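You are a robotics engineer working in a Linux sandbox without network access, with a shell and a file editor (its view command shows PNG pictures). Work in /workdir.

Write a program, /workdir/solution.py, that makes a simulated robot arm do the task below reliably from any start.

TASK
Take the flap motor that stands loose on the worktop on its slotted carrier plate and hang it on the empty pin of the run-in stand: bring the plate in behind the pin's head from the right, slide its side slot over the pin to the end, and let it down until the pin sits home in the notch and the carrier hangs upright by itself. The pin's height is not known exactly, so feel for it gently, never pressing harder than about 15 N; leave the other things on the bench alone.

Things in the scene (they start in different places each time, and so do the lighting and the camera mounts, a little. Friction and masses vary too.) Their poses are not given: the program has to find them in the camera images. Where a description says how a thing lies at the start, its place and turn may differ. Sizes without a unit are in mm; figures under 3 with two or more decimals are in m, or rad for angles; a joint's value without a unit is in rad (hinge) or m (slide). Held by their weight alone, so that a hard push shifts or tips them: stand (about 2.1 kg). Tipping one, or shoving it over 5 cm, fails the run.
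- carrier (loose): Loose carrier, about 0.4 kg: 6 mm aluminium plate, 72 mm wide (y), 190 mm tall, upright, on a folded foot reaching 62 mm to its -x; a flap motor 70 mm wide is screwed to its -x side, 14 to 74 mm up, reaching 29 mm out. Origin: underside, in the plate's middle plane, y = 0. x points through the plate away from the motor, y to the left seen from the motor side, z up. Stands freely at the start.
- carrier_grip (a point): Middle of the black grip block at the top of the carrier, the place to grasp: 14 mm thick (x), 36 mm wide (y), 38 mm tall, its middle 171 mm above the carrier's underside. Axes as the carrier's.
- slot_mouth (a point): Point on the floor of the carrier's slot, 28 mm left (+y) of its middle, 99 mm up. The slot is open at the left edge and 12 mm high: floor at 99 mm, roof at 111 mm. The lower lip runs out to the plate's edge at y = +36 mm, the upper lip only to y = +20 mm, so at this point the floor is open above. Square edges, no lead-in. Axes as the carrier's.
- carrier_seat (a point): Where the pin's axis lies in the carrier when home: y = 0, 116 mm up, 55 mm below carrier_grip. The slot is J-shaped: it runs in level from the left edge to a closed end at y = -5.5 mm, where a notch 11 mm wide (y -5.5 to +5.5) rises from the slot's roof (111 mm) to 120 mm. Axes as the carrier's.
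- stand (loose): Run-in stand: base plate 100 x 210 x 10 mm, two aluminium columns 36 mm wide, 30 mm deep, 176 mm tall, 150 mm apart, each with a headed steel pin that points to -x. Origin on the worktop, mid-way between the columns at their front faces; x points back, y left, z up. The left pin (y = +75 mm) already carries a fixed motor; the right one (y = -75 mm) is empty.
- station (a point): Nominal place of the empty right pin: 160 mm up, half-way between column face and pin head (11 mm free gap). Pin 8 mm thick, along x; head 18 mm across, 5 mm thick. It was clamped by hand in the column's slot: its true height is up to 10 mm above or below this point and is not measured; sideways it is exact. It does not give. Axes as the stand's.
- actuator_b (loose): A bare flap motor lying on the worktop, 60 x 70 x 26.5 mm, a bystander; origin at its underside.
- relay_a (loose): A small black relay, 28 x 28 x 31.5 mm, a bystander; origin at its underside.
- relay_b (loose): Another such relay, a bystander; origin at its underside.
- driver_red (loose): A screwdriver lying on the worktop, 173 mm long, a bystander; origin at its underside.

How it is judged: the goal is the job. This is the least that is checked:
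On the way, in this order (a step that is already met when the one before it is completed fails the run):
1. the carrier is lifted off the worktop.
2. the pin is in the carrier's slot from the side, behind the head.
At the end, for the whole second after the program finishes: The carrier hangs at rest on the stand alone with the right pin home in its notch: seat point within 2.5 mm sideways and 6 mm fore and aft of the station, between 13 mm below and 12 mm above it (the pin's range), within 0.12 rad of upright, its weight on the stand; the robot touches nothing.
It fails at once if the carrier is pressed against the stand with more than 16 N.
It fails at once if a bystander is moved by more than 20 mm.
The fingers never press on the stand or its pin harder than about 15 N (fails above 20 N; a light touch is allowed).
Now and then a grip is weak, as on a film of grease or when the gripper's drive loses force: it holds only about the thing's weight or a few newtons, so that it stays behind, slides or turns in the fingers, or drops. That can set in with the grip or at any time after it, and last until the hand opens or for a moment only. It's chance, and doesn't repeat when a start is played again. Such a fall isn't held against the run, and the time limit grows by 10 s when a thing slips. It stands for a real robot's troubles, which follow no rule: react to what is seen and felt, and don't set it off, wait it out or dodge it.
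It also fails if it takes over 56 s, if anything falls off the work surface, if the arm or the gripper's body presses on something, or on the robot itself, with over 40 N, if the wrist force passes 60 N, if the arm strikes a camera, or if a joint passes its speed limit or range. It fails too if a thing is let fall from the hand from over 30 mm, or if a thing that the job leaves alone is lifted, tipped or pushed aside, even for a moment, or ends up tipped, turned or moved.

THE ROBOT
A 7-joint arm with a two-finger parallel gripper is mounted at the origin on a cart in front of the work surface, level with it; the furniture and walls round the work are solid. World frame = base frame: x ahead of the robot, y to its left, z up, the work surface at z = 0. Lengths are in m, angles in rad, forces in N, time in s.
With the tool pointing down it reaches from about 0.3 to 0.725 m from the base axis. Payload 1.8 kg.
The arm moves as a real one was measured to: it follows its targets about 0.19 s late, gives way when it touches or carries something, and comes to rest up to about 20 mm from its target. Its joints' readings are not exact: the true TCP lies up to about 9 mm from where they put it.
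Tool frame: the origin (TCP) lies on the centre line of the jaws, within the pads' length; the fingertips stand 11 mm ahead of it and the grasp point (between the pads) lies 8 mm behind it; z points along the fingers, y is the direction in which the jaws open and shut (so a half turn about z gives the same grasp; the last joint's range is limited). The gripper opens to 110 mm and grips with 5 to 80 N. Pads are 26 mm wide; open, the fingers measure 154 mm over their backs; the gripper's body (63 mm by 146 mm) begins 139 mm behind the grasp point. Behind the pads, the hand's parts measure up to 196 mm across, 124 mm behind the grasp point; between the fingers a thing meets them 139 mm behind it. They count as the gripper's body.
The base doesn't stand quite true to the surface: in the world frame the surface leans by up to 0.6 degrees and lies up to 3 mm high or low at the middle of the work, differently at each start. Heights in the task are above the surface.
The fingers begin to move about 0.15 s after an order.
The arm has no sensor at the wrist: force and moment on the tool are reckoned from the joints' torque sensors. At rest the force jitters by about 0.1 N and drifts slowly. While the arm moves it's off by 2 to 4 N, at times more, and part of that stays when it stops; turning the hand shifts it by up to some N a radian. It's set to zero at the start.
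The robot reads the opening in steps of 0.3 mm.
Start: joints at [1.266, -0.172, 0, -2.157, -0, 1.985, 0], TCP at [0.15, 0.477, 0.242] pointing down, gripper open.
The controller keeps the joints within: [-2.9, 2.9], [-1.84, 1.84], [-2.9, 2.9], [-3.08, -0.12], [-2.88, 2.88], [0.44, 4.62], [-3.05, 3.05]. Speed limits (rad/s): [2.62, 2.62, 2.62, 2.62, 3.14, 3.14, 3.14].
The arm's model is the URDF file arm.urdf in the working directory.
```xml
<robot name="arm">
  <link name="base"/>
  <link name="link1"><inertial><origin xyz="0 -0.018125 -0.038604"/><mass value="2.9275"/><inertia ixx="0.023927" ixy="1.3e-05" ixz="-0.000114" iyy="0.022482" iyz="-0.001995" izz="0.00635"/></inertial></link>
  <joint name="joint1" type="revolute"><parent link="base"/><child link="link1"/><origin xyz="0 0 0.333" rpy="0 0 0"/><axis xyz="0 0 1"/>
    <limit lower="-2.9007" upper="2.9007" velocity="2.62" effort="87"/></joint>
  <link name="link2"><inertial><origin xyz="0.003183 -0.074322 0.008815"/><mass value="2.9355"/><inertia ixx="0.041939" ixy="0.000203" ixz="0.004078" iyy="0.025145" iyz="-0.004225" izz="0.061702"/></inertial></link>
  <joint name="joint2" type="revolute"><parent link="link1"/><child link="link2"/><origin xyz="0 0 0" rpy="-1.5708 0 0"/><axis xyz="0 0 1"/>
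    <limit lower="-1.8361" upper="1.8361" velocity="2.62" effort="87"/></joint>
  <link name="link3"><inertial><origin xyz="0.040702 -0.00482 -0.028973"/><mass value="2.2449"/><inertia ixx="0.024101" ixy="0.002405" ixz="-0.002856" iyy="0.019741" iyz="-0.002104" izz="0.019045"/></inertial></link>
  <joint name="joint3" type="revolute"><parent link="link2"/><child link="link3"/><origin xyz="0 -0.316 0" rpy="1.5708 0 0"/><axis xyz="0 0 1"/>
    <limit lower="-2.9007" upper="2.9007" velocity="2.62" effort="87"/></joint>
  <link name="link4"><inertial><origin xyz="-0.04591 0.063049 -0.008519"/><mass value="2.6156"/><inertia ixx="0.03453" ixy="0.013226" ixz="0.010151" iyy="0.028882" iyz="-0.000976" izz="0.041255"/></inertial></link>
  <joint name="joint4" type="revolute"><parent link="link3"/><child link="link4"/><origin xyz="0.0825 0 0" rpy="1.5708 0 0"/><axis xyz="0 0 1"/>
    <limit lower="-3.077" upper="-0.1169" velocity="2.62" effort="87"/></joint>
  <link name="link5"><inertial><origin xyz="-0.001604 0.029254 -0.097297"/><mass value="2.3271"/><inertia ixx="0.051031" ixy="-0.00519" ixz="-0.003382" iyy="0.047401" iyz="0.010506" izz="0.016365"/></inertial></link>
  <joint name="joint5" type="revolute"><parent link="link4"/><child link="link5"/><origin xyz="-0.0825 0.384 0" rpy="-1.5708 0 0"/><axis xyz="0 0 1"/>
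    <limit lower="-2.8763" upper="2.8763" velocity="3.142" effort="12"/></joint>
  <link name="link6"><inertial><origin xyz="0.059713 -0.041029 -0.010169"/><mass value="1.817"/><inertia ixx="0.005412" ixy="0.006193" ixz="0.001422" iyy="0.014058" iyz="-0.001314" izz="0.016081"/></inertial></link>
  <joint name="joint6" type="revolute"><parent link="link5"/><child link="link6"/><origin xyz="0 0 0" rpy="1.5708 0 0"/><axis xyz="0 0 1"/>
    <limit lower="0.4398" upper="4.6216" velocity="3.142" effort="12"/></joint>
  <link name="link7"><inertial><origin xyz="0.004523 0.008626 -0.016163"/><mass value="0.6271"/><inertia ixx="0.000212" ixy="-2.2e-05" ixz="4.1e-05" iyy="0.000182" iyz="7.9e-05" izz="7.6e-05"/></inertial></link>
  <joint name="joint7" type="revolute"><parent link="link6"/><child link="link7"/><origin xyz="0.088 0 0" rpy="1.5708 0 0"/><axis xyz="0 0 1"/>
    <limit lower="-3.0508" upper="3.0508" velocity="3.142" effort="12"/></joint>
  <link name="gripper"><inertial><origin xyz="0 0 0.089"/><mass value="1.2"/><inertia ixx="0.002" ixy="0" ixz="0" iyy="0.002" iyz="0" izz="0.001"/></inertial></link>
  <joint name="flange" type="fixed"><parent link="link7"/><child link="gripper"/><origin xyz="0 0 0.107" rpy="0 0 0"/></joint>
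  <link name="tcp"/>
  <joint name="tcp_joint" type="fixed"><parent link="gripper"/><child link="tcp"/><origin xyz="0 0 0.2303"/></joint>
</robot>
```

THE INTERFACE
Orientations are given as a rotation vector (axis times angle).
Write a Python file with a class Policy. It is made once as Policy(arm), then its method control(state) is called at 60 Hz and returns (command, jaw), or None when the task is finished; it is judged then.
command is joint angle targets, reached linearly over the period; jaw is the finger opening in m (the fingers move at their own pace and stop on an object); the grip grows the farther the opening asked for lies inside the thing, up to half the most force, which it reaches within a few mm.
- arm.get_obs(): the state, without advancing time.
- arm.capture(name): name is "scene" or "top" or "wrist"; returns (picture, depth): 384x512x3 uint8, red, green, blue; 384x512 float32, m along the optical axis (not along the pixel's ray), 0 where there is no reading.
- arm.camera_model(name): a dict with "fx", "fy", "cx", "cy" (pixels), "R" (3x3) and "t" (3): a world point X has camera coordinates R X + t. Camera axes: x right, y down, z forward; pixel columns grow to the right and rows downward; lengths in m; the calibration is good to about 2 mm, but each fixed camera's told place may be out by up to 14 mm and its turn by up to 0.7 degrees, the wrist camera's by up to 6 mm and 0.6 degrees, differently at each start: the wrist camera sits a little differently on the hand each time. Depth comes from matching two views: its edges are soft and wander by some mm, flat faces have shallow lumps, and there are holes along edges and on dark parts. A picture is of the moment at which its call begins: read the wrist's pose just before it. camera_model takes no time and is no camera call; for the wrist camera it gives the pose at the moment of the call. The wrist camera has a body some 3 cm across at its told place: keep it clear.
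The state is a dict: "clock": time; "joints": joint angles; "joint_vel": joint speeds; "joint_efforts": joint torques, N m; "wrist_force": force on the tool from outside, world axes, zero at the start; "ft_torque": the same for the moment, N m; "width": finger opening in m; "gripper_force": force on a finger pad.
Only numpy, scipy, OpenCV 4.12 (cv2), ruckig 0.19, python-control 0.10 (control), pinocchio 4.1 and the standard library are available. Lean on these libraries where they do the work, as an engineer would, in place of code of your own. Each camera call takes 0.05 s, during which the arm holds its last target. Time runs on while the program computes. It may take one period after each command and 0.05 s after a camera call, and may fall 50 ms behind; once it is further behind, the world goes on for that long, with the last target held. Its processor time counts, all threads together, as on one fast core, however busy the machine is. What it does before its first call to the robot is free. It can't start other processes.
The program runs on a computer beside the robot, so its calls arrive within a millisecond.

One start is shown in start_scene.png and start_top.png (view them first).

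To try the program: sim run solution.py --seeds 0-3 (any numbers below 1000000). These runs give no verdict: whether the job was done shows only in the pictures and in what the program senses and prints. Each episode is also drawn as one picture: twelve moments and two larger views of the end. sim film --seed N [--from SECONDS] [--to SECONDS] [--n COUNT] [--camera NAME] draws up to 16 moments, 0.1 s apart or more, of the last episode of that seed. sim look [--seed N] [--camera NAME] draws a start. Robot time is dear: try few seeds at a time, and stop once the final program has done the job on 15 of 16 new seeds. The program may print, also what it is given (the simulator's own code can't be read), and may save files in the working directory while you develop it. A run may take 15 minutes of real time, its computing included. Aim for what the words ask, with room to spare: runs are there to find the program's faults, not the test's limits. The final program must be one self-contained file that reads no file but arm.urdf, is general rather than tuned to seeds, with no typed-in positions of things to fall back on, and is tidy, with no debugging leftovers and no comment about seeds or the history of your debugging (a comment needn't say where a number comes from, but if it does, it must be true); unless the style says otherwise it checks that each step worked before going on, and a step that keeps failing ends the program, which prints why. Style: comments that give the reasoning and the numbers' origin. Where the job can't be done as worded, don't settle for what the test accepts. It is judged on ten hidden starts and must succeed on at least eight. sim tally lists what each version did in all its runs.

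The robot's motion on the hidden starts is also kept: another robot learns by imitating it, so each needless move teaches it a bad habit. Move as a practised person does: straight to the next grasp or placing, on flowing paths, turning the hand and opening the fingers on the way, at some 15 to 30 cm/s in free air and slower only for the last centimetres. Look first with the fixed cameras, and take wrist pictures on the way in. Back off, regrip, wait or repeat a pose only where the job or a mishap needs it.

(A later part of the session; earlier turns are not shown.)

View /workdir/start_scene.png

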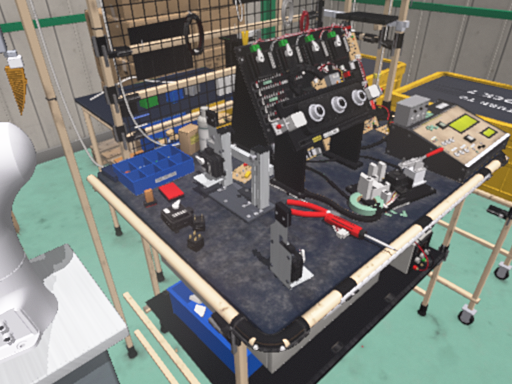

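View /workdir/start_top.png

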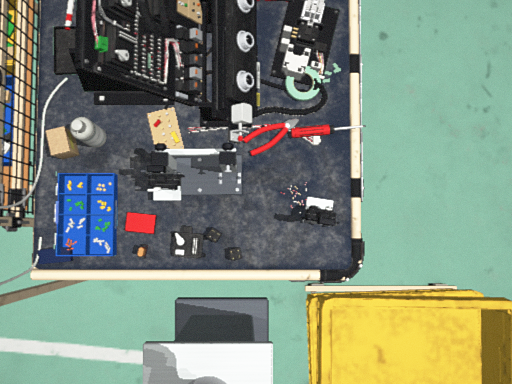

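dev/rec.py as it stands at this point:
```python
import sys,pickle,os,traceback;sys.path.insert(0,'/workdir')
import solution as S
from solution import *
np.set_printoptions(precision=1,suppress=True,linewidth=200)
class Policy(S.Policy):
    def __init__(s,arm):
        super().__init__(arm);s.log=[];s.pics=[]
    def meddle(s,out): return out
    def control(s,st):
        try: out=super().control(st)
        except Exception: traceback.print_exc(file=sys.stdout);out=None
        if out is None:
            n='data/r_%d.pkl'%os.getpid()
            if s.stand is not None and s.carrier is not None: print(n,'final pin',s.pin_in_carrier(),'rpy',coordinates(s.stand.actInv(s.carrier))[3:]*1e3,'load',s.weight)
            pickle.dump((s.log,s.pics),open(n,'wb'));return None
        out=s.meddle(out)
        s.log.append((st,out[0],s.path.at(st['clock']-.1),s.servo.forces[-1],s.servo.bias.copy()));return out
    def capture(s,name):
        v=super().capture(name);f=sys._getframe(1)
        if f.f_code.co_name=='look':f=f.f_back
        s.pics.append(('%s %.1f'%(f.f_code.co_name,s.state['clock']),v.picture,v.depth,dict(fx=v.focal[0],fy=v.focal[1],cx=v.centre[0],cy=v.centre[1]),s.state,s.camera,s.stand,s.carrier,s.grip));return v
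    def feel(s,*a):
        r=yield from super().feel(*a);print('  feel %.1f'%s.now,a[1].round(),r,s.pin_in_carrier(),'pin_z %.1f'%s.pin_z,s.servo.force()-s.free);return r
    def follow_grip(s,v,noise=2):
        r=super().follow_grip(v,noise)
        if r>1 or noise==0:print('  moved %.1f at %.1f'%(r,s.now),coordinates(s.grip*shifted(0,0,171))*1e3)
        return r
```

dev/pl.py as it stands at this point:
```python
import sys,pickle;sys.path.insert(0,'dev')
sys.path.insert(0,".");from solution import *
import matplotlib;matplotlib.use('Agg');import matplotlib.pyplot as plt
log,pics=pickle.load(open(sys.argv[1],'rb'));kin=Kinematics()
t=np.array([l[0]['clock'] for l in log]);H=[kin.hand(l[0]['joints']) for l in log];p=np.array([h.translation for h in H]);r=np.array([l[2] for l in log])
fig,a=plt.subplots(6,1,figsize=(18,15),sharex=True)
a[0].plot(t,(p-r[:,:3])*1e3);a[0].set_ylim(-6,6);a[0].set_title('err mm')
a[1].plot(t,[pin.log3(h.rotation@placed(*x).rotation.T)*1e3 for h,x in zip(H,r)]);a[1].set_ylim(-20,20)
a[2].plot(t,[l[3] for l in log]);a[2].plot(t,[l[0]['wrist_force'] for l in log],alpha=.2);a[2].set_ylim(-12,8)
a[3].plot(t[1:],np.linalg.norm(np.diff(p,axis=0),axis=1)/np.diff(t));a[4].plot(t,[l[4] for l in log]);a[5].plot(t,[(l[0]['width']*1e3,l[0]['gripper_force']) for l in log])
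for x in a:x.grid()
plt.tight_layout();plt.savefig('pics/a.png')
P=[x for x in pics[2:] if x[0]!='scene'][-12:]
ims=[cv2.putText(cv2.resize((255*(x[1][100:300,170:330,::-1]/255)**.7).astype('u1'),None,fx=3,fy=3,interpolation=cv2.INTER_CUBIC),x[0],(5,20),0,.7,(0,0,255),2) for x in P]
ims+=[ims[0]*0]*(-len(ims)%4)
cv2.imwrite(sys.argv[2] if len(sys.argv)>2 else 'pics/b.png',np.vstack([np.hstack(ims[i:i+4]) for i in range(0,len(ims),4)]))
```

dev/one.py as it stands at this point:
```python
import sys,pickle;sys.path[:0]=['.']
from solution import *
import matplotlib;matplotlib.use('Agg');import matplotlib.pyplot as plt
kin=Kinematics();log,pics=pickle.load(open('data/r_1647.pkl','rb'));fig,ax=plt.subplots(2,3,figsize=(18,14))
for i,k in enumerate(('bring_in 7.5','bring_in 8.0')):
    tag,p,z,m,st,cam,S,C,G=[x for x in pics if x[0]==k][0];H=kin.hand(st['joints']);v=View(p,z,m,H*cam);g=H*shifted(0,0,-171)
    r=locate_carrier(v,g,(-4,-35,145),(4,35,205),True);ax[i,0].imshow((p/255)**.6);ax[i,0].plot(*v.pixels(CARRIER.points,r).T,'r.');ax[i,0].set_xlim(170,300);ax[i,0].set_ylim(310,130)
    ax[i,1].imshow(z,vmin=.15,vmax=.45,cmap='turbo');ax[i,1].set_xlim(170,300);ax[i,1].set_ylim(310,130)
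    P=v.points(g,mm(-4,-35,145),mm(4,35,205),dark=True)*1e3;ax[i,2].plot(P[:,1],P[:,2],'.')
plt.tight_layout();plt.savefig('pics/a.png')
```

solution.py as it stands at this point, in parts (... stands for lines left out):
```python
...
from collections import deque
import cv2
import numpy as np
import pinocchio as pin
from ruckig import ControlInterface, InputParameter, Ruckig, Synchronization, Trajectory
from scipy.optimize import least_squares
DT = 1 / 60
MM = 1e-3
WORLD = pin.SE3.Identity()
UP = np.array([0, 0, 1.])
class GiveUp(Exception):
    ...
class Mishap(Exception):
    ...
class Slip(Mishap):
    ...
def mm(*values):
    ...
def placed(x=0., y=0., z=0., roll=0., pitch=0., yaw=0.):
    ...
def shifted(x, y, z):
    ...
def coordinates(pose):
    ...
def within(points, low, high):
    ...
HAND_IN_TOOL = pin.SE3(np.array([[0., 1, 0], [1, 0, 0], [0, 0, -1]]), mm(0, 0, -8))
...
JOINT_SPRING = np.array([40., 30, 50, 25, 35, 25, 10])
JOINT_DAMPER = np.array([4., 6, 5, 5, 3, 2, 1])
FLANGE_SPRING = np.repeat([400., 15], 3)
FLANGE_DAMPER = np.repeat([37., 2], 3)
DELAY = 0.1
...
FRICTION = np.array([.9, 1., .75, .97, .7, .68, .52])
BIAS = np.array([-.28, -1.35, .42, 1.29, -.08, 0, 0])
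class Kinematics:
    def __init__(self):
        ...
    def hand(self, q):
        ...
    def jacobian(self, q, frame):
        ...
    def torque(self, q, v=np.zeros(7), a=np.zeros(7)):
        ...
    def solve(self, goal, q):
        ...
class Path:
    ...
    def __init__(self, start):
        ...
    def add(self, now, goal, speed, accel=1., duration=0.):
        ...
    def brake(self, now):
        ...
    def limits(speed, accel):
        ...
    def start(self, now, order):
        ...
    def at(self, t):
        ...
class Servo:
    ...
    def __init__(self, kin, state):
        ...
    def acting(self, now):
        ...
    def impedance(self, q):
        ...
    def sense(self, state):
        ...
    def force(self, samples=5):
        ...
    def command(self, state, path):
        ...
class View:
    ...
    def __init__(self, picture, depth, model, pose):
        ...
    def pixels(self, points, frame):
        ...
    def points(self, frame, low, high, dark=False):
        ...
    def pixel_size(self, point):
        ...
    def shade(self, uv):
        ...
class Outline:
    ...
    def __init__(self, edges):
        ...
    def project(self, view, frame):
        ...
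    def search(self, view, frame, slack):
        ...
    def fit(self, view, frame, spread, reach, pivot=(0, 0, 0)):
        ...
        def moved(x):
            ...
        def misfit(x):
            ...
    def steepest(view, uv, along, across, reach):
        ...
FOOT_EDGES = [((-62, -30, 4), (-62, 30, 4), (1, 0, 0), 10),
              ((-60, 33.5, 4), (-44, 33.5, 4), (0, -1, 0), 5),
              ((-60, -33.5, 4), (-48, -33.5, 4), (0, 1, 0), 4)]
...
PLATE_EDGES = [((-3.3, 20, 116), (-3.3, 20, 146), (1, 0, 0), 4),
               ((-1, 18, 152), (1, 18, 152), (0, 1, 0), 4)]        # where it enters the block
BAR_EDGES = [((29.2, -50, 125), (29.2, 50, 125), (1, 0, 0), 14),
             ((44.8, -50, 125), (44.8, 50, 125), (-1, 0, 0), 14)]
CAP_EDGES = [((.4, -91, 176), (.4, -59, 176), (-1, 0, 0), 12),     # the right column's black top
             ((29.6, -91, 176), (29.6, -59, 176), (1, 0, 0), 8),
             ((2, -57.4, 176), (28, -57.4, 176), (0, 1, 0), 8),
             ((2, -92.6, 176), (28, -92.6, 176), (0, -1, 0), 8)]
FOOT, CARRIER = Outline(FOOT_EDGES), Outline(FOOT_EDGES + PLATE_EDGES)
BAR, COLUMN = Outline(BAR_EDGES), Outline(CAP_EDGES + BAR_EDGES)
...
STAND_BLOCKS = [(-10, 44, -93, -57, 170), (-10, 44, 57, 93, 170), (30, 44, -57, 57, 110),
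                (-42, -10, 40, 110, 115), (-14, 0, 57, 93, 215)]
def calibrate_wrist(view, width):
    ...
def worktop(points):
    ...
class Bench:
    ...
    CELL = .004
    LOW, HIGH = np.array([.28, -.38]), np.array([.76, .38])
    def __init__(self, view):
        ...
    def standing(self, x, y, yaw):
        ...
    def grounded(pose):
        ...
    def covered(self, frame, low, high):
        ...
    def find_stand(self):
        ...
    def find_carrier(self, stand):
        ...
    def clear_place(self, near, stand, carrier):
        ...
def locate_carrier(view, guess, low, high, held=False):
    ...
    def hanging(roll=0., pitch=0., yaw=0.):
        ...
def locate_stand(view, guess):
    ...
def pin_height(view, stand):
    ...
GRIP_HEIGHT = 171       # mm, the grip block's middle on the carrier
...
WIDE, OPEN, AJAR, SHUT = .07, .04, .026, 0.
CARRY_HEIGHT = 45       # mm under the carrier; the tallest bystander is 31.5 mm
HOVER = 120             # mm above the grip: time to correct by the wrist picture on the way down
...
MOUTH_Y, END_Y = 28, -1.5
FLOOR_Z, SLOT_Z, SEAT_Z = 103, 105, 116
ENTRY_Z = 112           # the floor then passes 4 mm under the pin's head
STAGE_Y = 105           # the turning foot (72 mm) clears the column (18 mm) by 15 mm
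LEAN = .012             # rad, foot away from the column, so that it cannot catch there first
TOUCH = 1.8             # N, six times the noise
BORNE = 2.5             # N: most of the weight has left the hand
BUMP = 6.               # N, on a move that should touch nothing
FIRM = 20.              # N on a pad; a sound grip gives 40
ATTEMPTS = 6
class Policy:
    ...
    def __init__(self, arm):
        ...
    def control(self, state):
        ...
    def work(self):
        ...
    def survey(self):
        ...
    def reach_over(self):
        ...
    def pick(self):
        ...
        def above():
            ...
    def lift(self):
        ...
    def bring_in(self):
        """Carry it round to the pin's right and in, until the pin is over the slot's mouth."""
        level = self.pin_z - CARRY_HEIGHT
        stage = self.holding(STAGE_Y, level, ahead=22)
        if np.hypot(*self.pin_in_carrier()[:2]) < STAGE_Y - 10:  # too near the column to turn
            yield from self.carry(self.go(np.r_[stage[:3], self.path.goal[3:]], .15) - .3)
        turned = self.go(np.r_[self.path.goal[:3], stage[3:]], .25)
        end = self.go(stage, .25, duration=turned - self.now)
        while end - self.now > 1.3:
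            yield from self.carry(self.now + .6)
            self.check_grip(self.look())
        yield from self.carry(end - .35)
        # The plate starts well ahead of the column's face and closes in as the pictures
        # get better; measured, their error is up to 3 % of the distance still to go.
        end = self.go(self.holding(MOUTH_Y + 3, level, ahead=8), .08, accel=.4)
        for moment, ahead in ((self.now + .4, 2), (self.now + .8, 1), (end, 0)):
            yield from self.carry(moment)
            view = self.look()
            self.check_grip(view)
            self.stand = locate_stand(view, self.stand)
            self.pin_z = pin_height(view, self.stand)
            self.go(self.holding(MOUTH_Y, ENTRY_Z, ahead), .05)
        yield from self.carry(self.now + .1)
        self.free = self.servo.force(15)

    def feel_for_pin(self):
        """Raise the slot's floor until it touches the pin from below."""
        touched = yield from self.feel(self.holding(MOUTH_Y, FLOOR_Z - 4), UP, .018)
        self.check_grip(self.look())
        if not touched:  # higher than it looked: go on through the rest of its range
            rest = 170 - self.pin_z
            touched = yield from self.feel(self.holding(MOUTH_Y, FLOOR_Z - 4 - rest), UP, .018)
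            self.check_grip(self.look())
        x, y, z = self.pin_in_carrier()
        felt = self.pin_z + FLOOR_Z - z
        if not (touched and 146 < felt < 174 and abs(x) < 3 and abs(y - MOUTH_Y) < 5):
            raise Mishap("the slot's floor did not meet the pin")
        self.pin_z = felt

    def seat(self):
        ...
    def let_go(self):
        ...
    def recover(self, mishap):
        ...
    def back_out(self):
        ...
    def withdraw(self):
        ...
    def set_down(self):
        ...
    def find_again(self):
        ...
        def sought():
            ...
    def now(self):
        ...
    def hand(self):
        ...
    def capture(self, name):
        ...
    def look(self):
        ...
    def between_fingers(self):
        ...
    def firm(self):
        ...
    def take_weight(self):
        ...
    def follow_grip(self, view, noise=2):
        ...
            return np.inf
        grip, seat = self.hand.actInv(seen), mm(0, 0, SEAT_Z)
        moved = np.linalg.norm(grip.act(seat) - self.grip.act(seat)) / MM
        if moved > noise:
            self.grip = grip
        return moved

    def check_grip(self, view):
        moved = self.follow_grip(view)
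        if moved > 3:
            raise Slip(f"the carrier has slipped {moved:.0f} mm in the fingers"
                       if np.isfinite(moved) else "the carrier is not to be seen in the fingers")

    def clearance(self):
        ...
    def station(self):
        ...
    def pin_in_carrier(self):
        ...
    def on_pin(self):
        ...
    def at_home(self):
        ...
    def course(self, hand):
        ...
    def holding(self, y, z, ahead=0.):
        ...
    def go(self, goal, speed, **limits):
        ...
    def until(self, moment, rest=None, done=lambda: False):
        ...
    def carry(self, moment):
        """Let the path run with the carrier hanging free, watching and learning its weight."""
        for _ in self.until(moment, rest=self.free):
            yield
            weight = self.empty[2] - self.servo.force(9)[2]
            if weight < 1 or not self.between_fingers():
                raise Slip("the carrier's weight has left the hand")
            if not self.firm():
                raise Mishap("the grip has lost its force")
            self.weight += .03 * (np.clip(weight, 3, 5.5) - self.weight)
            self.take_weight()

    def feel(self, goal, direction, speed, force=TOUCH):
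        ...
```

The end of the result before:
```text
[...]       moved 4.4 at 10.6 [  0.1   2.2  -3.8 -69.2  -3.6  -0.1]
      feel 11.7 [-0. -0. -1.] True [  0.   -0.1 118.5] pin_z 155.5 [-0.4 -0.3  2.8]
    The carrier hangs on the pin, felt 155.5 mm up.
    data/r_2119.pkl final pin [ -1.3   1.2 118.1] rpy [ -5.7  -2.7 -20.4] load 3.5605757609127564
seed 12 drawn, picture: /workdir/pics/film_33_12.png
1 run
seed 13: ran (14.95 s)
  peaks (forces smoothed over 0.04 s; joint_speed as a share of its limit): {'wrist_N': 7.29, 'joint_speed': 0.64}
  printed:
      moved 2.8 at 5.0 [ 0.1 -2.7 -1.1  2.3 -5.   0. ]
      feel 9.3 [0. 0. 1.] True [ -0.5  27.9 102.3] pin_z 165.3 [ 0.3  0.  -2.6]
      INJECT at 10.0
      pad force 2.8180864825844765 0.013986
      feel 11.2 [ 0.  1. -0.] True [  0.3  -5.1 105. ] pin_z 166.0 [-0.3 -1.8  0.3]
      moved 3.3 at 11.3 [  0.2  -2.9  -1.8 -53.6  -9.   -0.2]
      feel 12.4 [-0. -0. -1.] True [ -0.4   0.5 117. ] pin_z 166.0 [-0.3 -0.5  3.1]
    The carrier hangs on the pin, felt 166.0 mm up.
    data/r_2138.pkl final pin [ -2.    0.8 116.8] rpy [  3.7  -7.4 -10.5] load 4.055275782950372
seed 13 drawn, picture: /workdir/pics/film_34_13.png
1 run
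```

```bash
cd /workdir; cat /tmp/h.py - > /tmp/ed.py <<'E'
R("def check_grip(self, view):\n        moved = self.follow_grip(view)","def check_grip(self, view, noise=2):\n        moved = self.follow_grip(view, noise)")
R("UP, .018)\n        self.check_grip(self.look())","UP, .018)\n        self.check_grip(self.look(), noise=0)")
R("UP, .018)\n            self.check_grip(self.look())","UP, .018)\n            self.check_grip(self.look(), noise=0)")
R("np.clip(weight, 3, 5.5)","np.clip(weight, 2.5, 5.5)")
save()
E
python3 /tmp/ed.py; sed -i 's/if r>1 or noise==0:/if r>2:/' dev/rec.py; sed -i 's/slack=.0138/slack=.01391/' dev/inj_[abcd].py
for p in a:14 b:15 c:16 d:17; do sim run dev/inj_${p%:*}.py --seeds ${p#*:}; done
```

```text
seed 14: ran (18.27 s)
  peaks (forces smoothed over 0.04 s; joint_speed as a share of its limit): {'wrist_N': 7.97, 'joint_speed': 0.46}
  printed:
      INJECT at 4.6
      moved 2.0 at 5.0 [ 0.1  1.2 -1.4  0.4 -7.   0. ]
      pad force 1.1025382205843925 0.013986
    At 5.2 s: the carrier's weight has left the hand.
      moved inf at 5.5 [ 0.1  1.2 -1.4  0.4 -7.   0. ]
      feel 6.3 [-0. -0. -1.] True [-25.5 157.2 128.6] pin_z 150.0 [ 0.5 -0.1  5.5]
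      moved inf at 6.4 [ 0.1  1.2 -1.4  0.4 -7.   0. ]
      feel 12.9 [0. 0. 1.] True [ -0.4  27.9 102.5] pin_z 162.3 [ 0.4 -0.5 -1.8]
      feel 14.6 [-0.  1. -0.] True [ -0.4  -1.6 105.5] pin_z 162.6 [ 0.2 -2.   0. ]
      feel 15.7 [-0. -0. -1.] True [  0.2  -0.1 116.5] pin_z 162.6 [-0.6 -0.6  3.7]
    The carrier hangs on the pin, felt 162.6 mm up.
    data/r_2175.pkl final pin [ -1.8   1.2 115.9] rpy [-3.4 -7.2 14. ] load 4.1074692553485885
seed 14 drawn, picture: /workdir/pics/film_35_14.png
1 run
seed 15: ran (12.18 s)
  peaks (forces smoothed over 0.04 s; joint_speed as a share of its limit): {'wrist_N': 5.65, 'joint_speed': 0.64}
  printed:
      INJECT at 5.5
      pad force 2.2767169028520584 0.013986
    At 6.3 s: the carrier's weight has left the hand.
      moved inf at 6.9 [ 0.   1.5 -0.4 -2.8 -1.3 -0. ]
      feel 7.9 [-0. -0. -1.] True [ -91.9 -208.1  133.9] pin_z 150.0 [ 0.2 -0.2  3.4]
      moved inf at 8.0 [ 0.   1.5 -0.4 -2.8 -1.3 -0. ]
    Stopped: no upright carrier is to be seen from above.
    data/r_2194.pkl final pin [ -91.9 -208.1  133.9] rpy [   -1.4     0.6 -3077.8] load 3.2371870717619036
seed 15 drawn, picture: /workdir/pics/film_36_15.png
1 run
seed 16: ran (24.63 s, 0.05 s of it while the program computed)
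  peaks (forces smoothed over 0.04 s; joint_speed as a share of its limit): {'wrist_N': 57.02, 'joint_speed': 0.65}
  printed:
      INJECT at 7.8
      pad force 1.039334312081337 0.013986
      pad force 0.8725487720221281 0.013986
      feel 9.3 [0. 0. 1.] False [-1.9 28.7 97.1] pin_z 162.0 [ 0.1 -0.4  4.6]
      moved inf at 9.3 [ 0.1 -2.  -0.8  1.1 -3.6  0. ]
    At 9.3 s: the carrier is not to be seen in the fingers.
      moved inf at 9.5 [ 0.1 -2.  -0.8  1.1 -3.6  0. ]
      feel 11.6 [-0. -0. -1.] True [  1.8  99.8 148.1] pin_z 162.0 [ 0.  -0.5  3.8]
      moved inf at 11.6 [ 0.1 -2.  -0.8  1.1 -3.6  0. ]
    At 16.6 s: the hand has bumped into something.
    At 17.9 s: the hand has bumped into something.
    At 20.6 s: the hand has bumped into something.
    At 21.9 s: the hand has bumped into something.
    At 23.1 s: the hand has bumped into something.
    Stopped: 6 attempts have failed; in the last, the hand has bumped into something.
    data/r_2213.pkl final pin [-30.7   1.7 172.3] rpy [-68.8 240.1  51.9] load 4.044107061276065
seed 16 drawn, picture: /workdir/pics/film_37_16.png
1 run
seed 17: ran (13.18 s)
  peaks (forces smoothed over 0.04 s; joint_speed as a share of its limit): {'wrist_N': 6.48, 'joint_speed': 0.35}
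  printed:
      moved 2.9 at 4.9 [ 0.   3.  -1.1  1.3 -1.8  0. ]
      feel 7.6 [0. 0. 1.] True [ -0.5  28.4 102.5] pin_z 150.2 [ 0.3 -0.4 -1.9]
      INJECT at 8.4
      pad force 2.1275493130087852 0.013986
      feel 9.7 [-0.  1. -0.] False [ -0.5  -5.6 105.5] pin_z 150.4 [ 0.1 -1.1 -0. ]
      moved 5.9 at 9.8 [  0.3   2.8  -5.3 -81.6 -14.7  -0.1]
      feel 10.6 [-0. -0. -1.] True [ -0.3  -0.1 116.7] pin_z 150.4 [-0.1 -0.6  3.2]
    The carrier hangs on the pin, felt 150.4 mm up.
    data/r_2232.pkl final pin [ -1.9   1.1 116.7] rpy [-1.3 -1.1  5.6] load 3.3369610512284074
seed 17 drawn, picture: /workdir/pics/film_38_17.png
1 run
```

```bash
cd /workdir; python3 - <<'E'
import pickle,cv2,numpy as np
ims=[]
for n,a,b in ((2175,3,9),(2194,4,10),(2213,8,20)):
    log,pics=pickle.load(open(f'data/r_{n}.pkl','rb'))
    r=[cv2.putText((255*(x[1][40:340,90:410,::-1]/255)**.7).astype('u1'),x[0],(5,20),0,.7,(0,0,255),2) for x in pics[a:b]];r+=[r[0]*0]*(-len(r)%6);ims+=r
cv2.imwrite('pics/b.png',np.vstack([np.hstack(ims[i:i+6]) for i in range(0,len(ims),6)]))
import matplotlib;matplotlib.use('Agg');import matplotlib.pyplot as plt
fig,ax=plt.subplots(3,3,figsize=(18,10))
for i,(n,a,b) in enumerate(((2175,4.4,7),(2194,5,9),(2213,7.5,24))):
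    log,pics=pickle.load(open(f'data/r_{n}.pkl','rb'));L=[l for l in log if a<l[0]['clock']<b];t=[l[0]['clock'] for l in L]
    ax[0,i].plot(t,[l[3] for l in L]);ax[0,i].set_ylim(-10,15);ax[1,i].plot(t,[(l[2][:3]-L[0][2][:3])*1e3 for l in L]);ax[2,i].plot(t,[l[0]['gripper_force'] for l in L]);ax[2,i].set_ylim(0,6)
plt.tight_layout();plt.savefig('pics/a.png')
E
sim film --seed 15 --from 5.6 --to 9 --n 12
```

View /workdir/pics/b.png

View /workdir/pics/a.png

```text
picture: /workdir/pics/part_0_15.png
```

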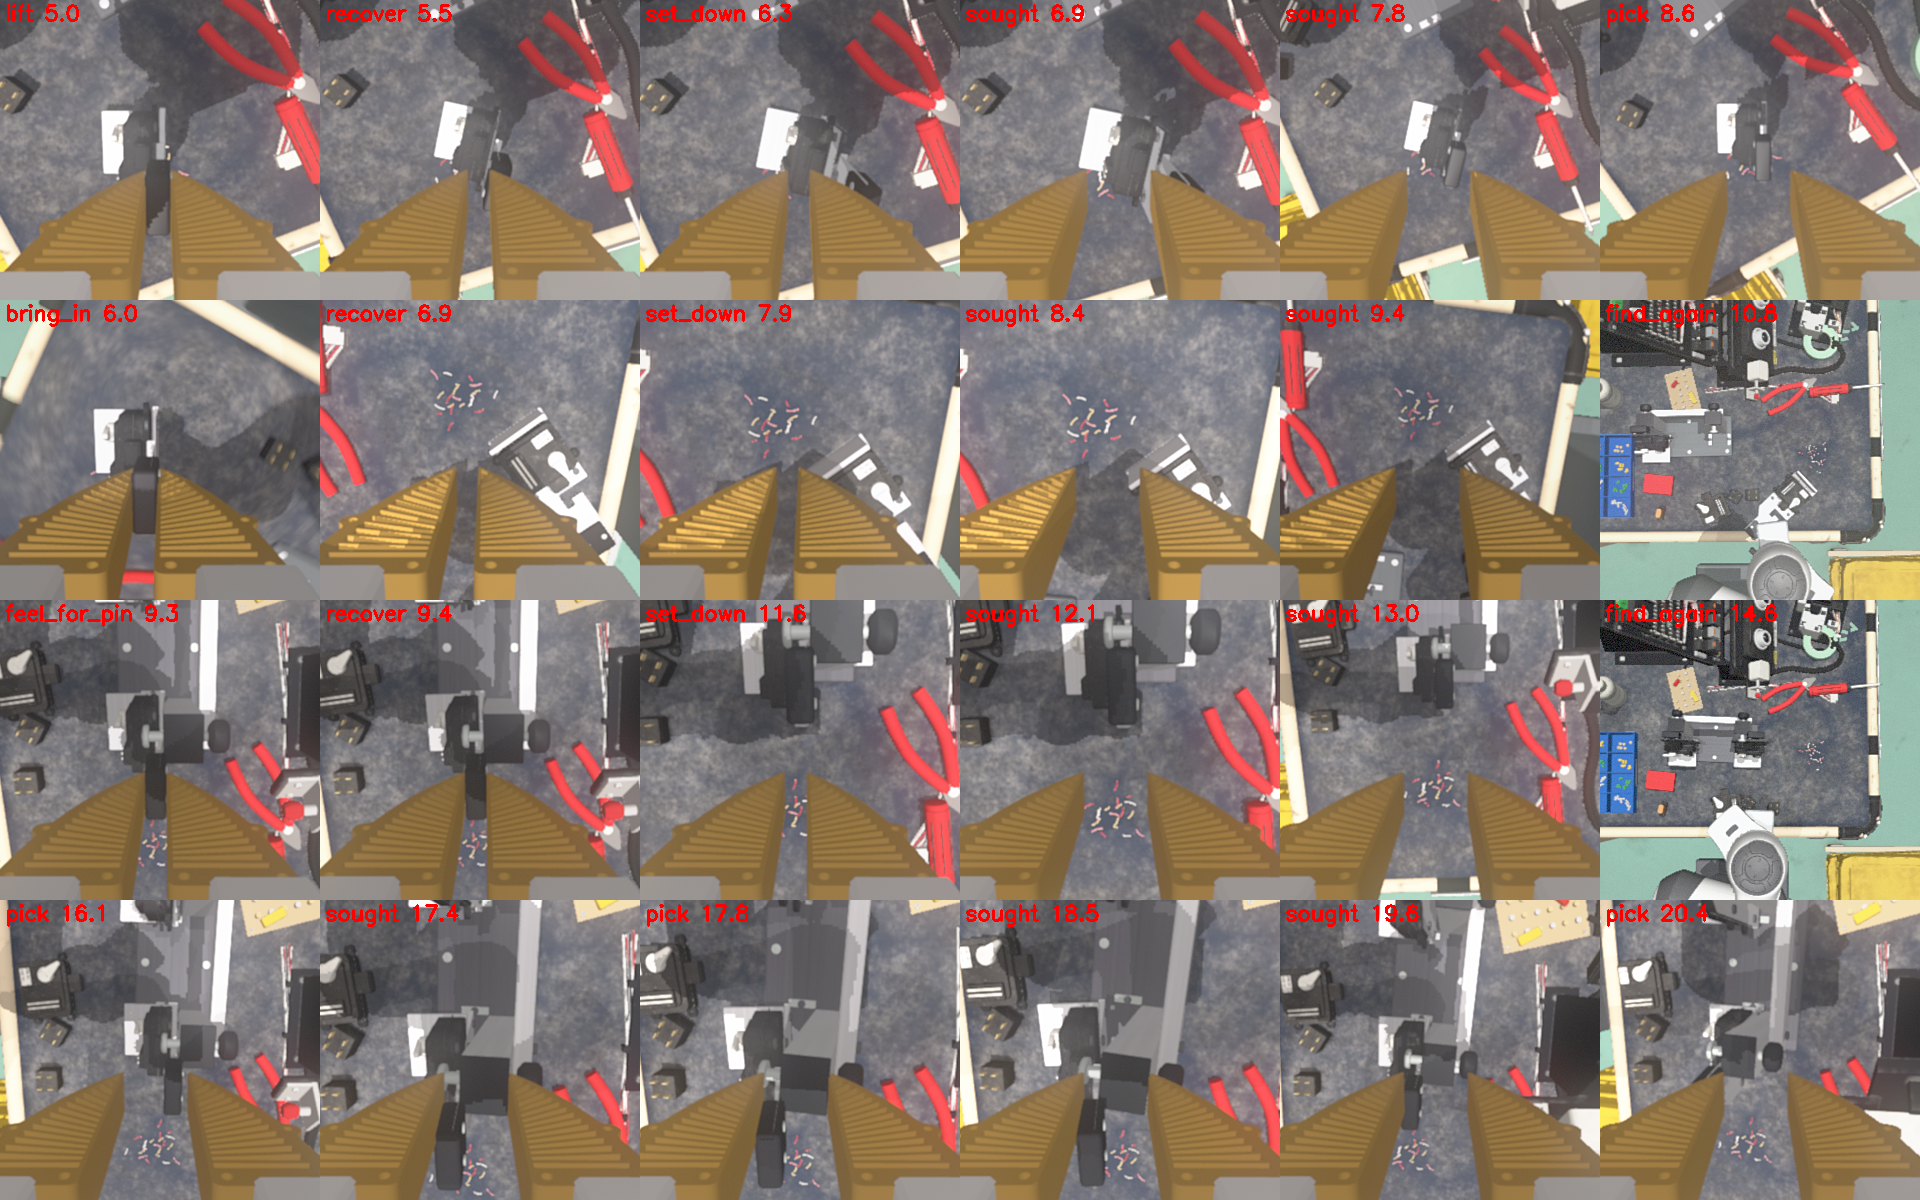

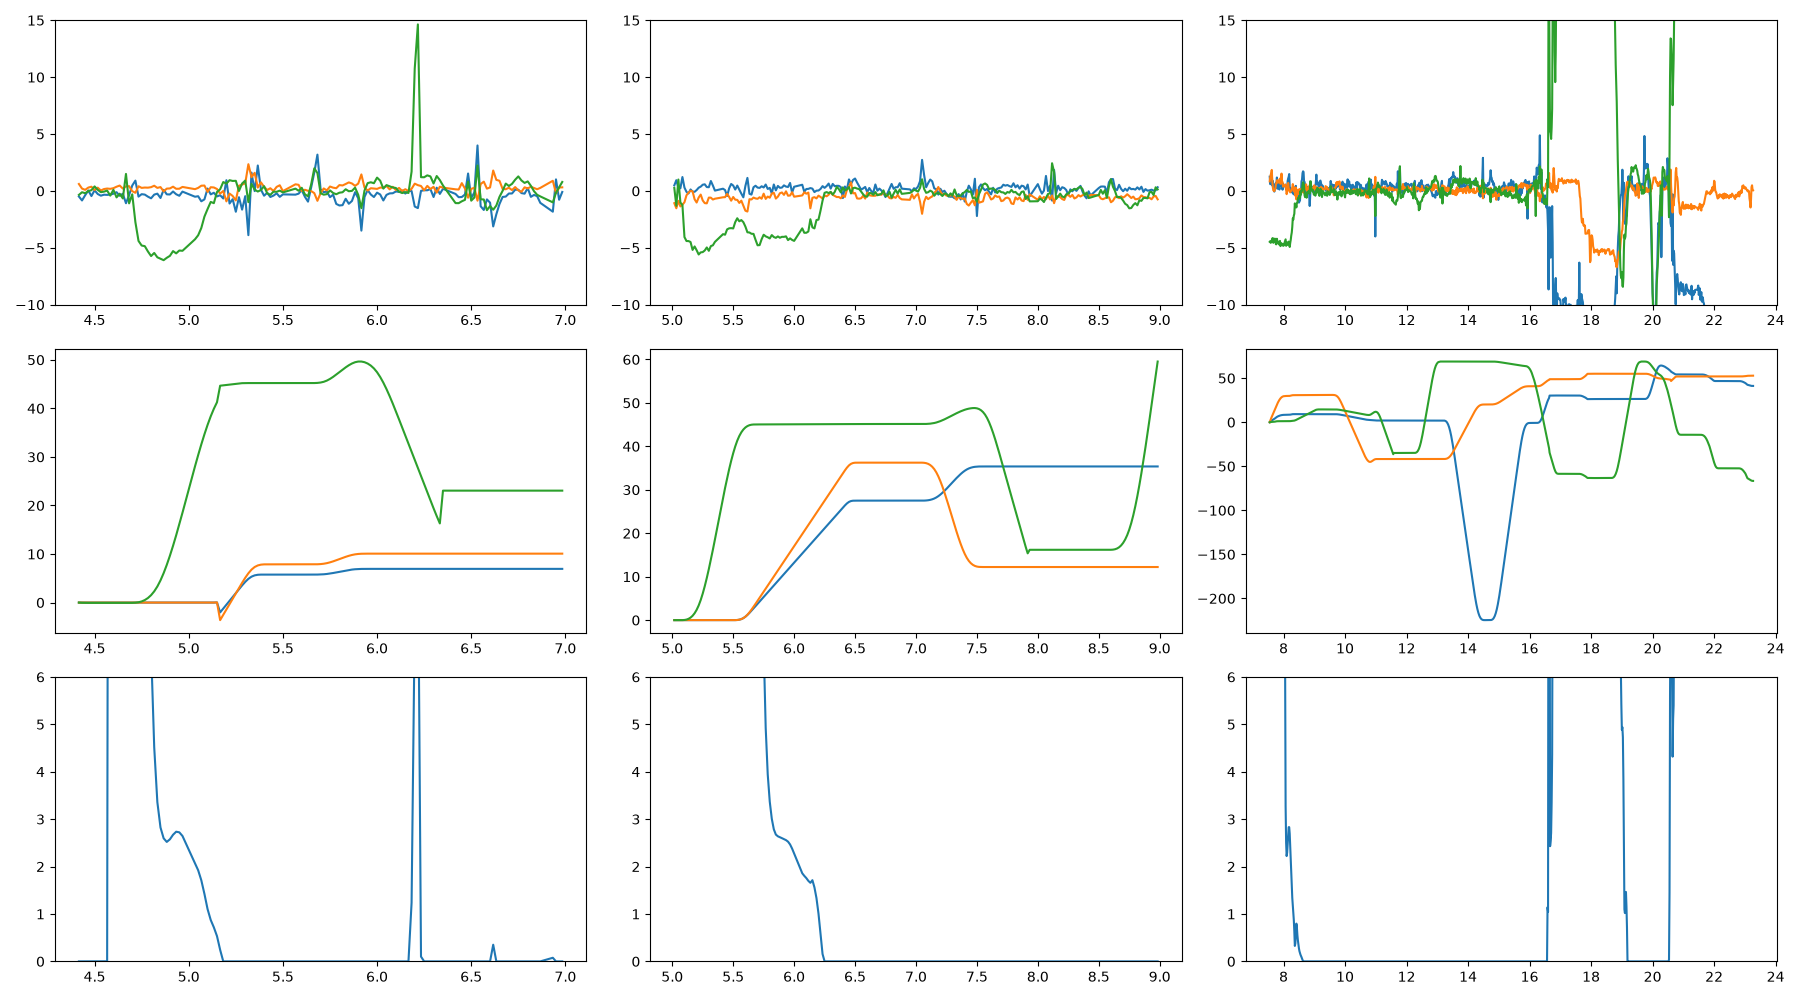

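```bash
cd /workdir; cat > dev/one.py <<'E'
import sys,pickle;sys.path[:0]=['.']
from solution import *
import matplotlib;matplotlib.use('Agg');import matplotlib.pyplot as plt
np.set_printoptions(precision=1,suppress=True,linewidth=200)
kin=Kinematics();log,pics=pickle.load(open('data/r_2213.pkl','rb'));fig,ax=plt.subplots(3,4,figsize=(20,14))
for i,k in enumerate(('recover 9.4','sought 13.0','pick 16.1')):
    tag,p,z,m,st,cam,S,C,G=[x for x in pics if x[0]==k][0];H=kin.hand(st['joints']);v=View(p,z,m,H*cam);g=S*shifted(-5.5,-103,0)
    print(coordinates(g.actInv(C))*1e3)
    ax[i,0].imshow((p/255)**.6);ax[i,1].imshow(z,vmin=.2,vmax=.5,cmap='turbo')
    for a in ax[i,:2]:a.set_xlim(170,330);a.set_ylim(280,80)
    P=v.points(g,mm(-55,-55,150),mm(55,55,225),dark=True)*1e3;ax[i,2].plot(P[:,1],P[:,2],'.',ms=2);ax[i,3].scatter(P[:,0],P[:,1],c=P[:,2],s=4)
plt.tight_layout();plt.savefig('pics/a.png')
E
python3 dev/one.py
```

View /workdir/pics/a.png

```text
[  -66.5  -171.9    -1.9    -3.6     0.2 -2644.5]
[ -3.9 -69.   12.1  18.4  14.7   0.6]
[-13.5  15.9  -6.5  20.5  14.2  39.4]
```

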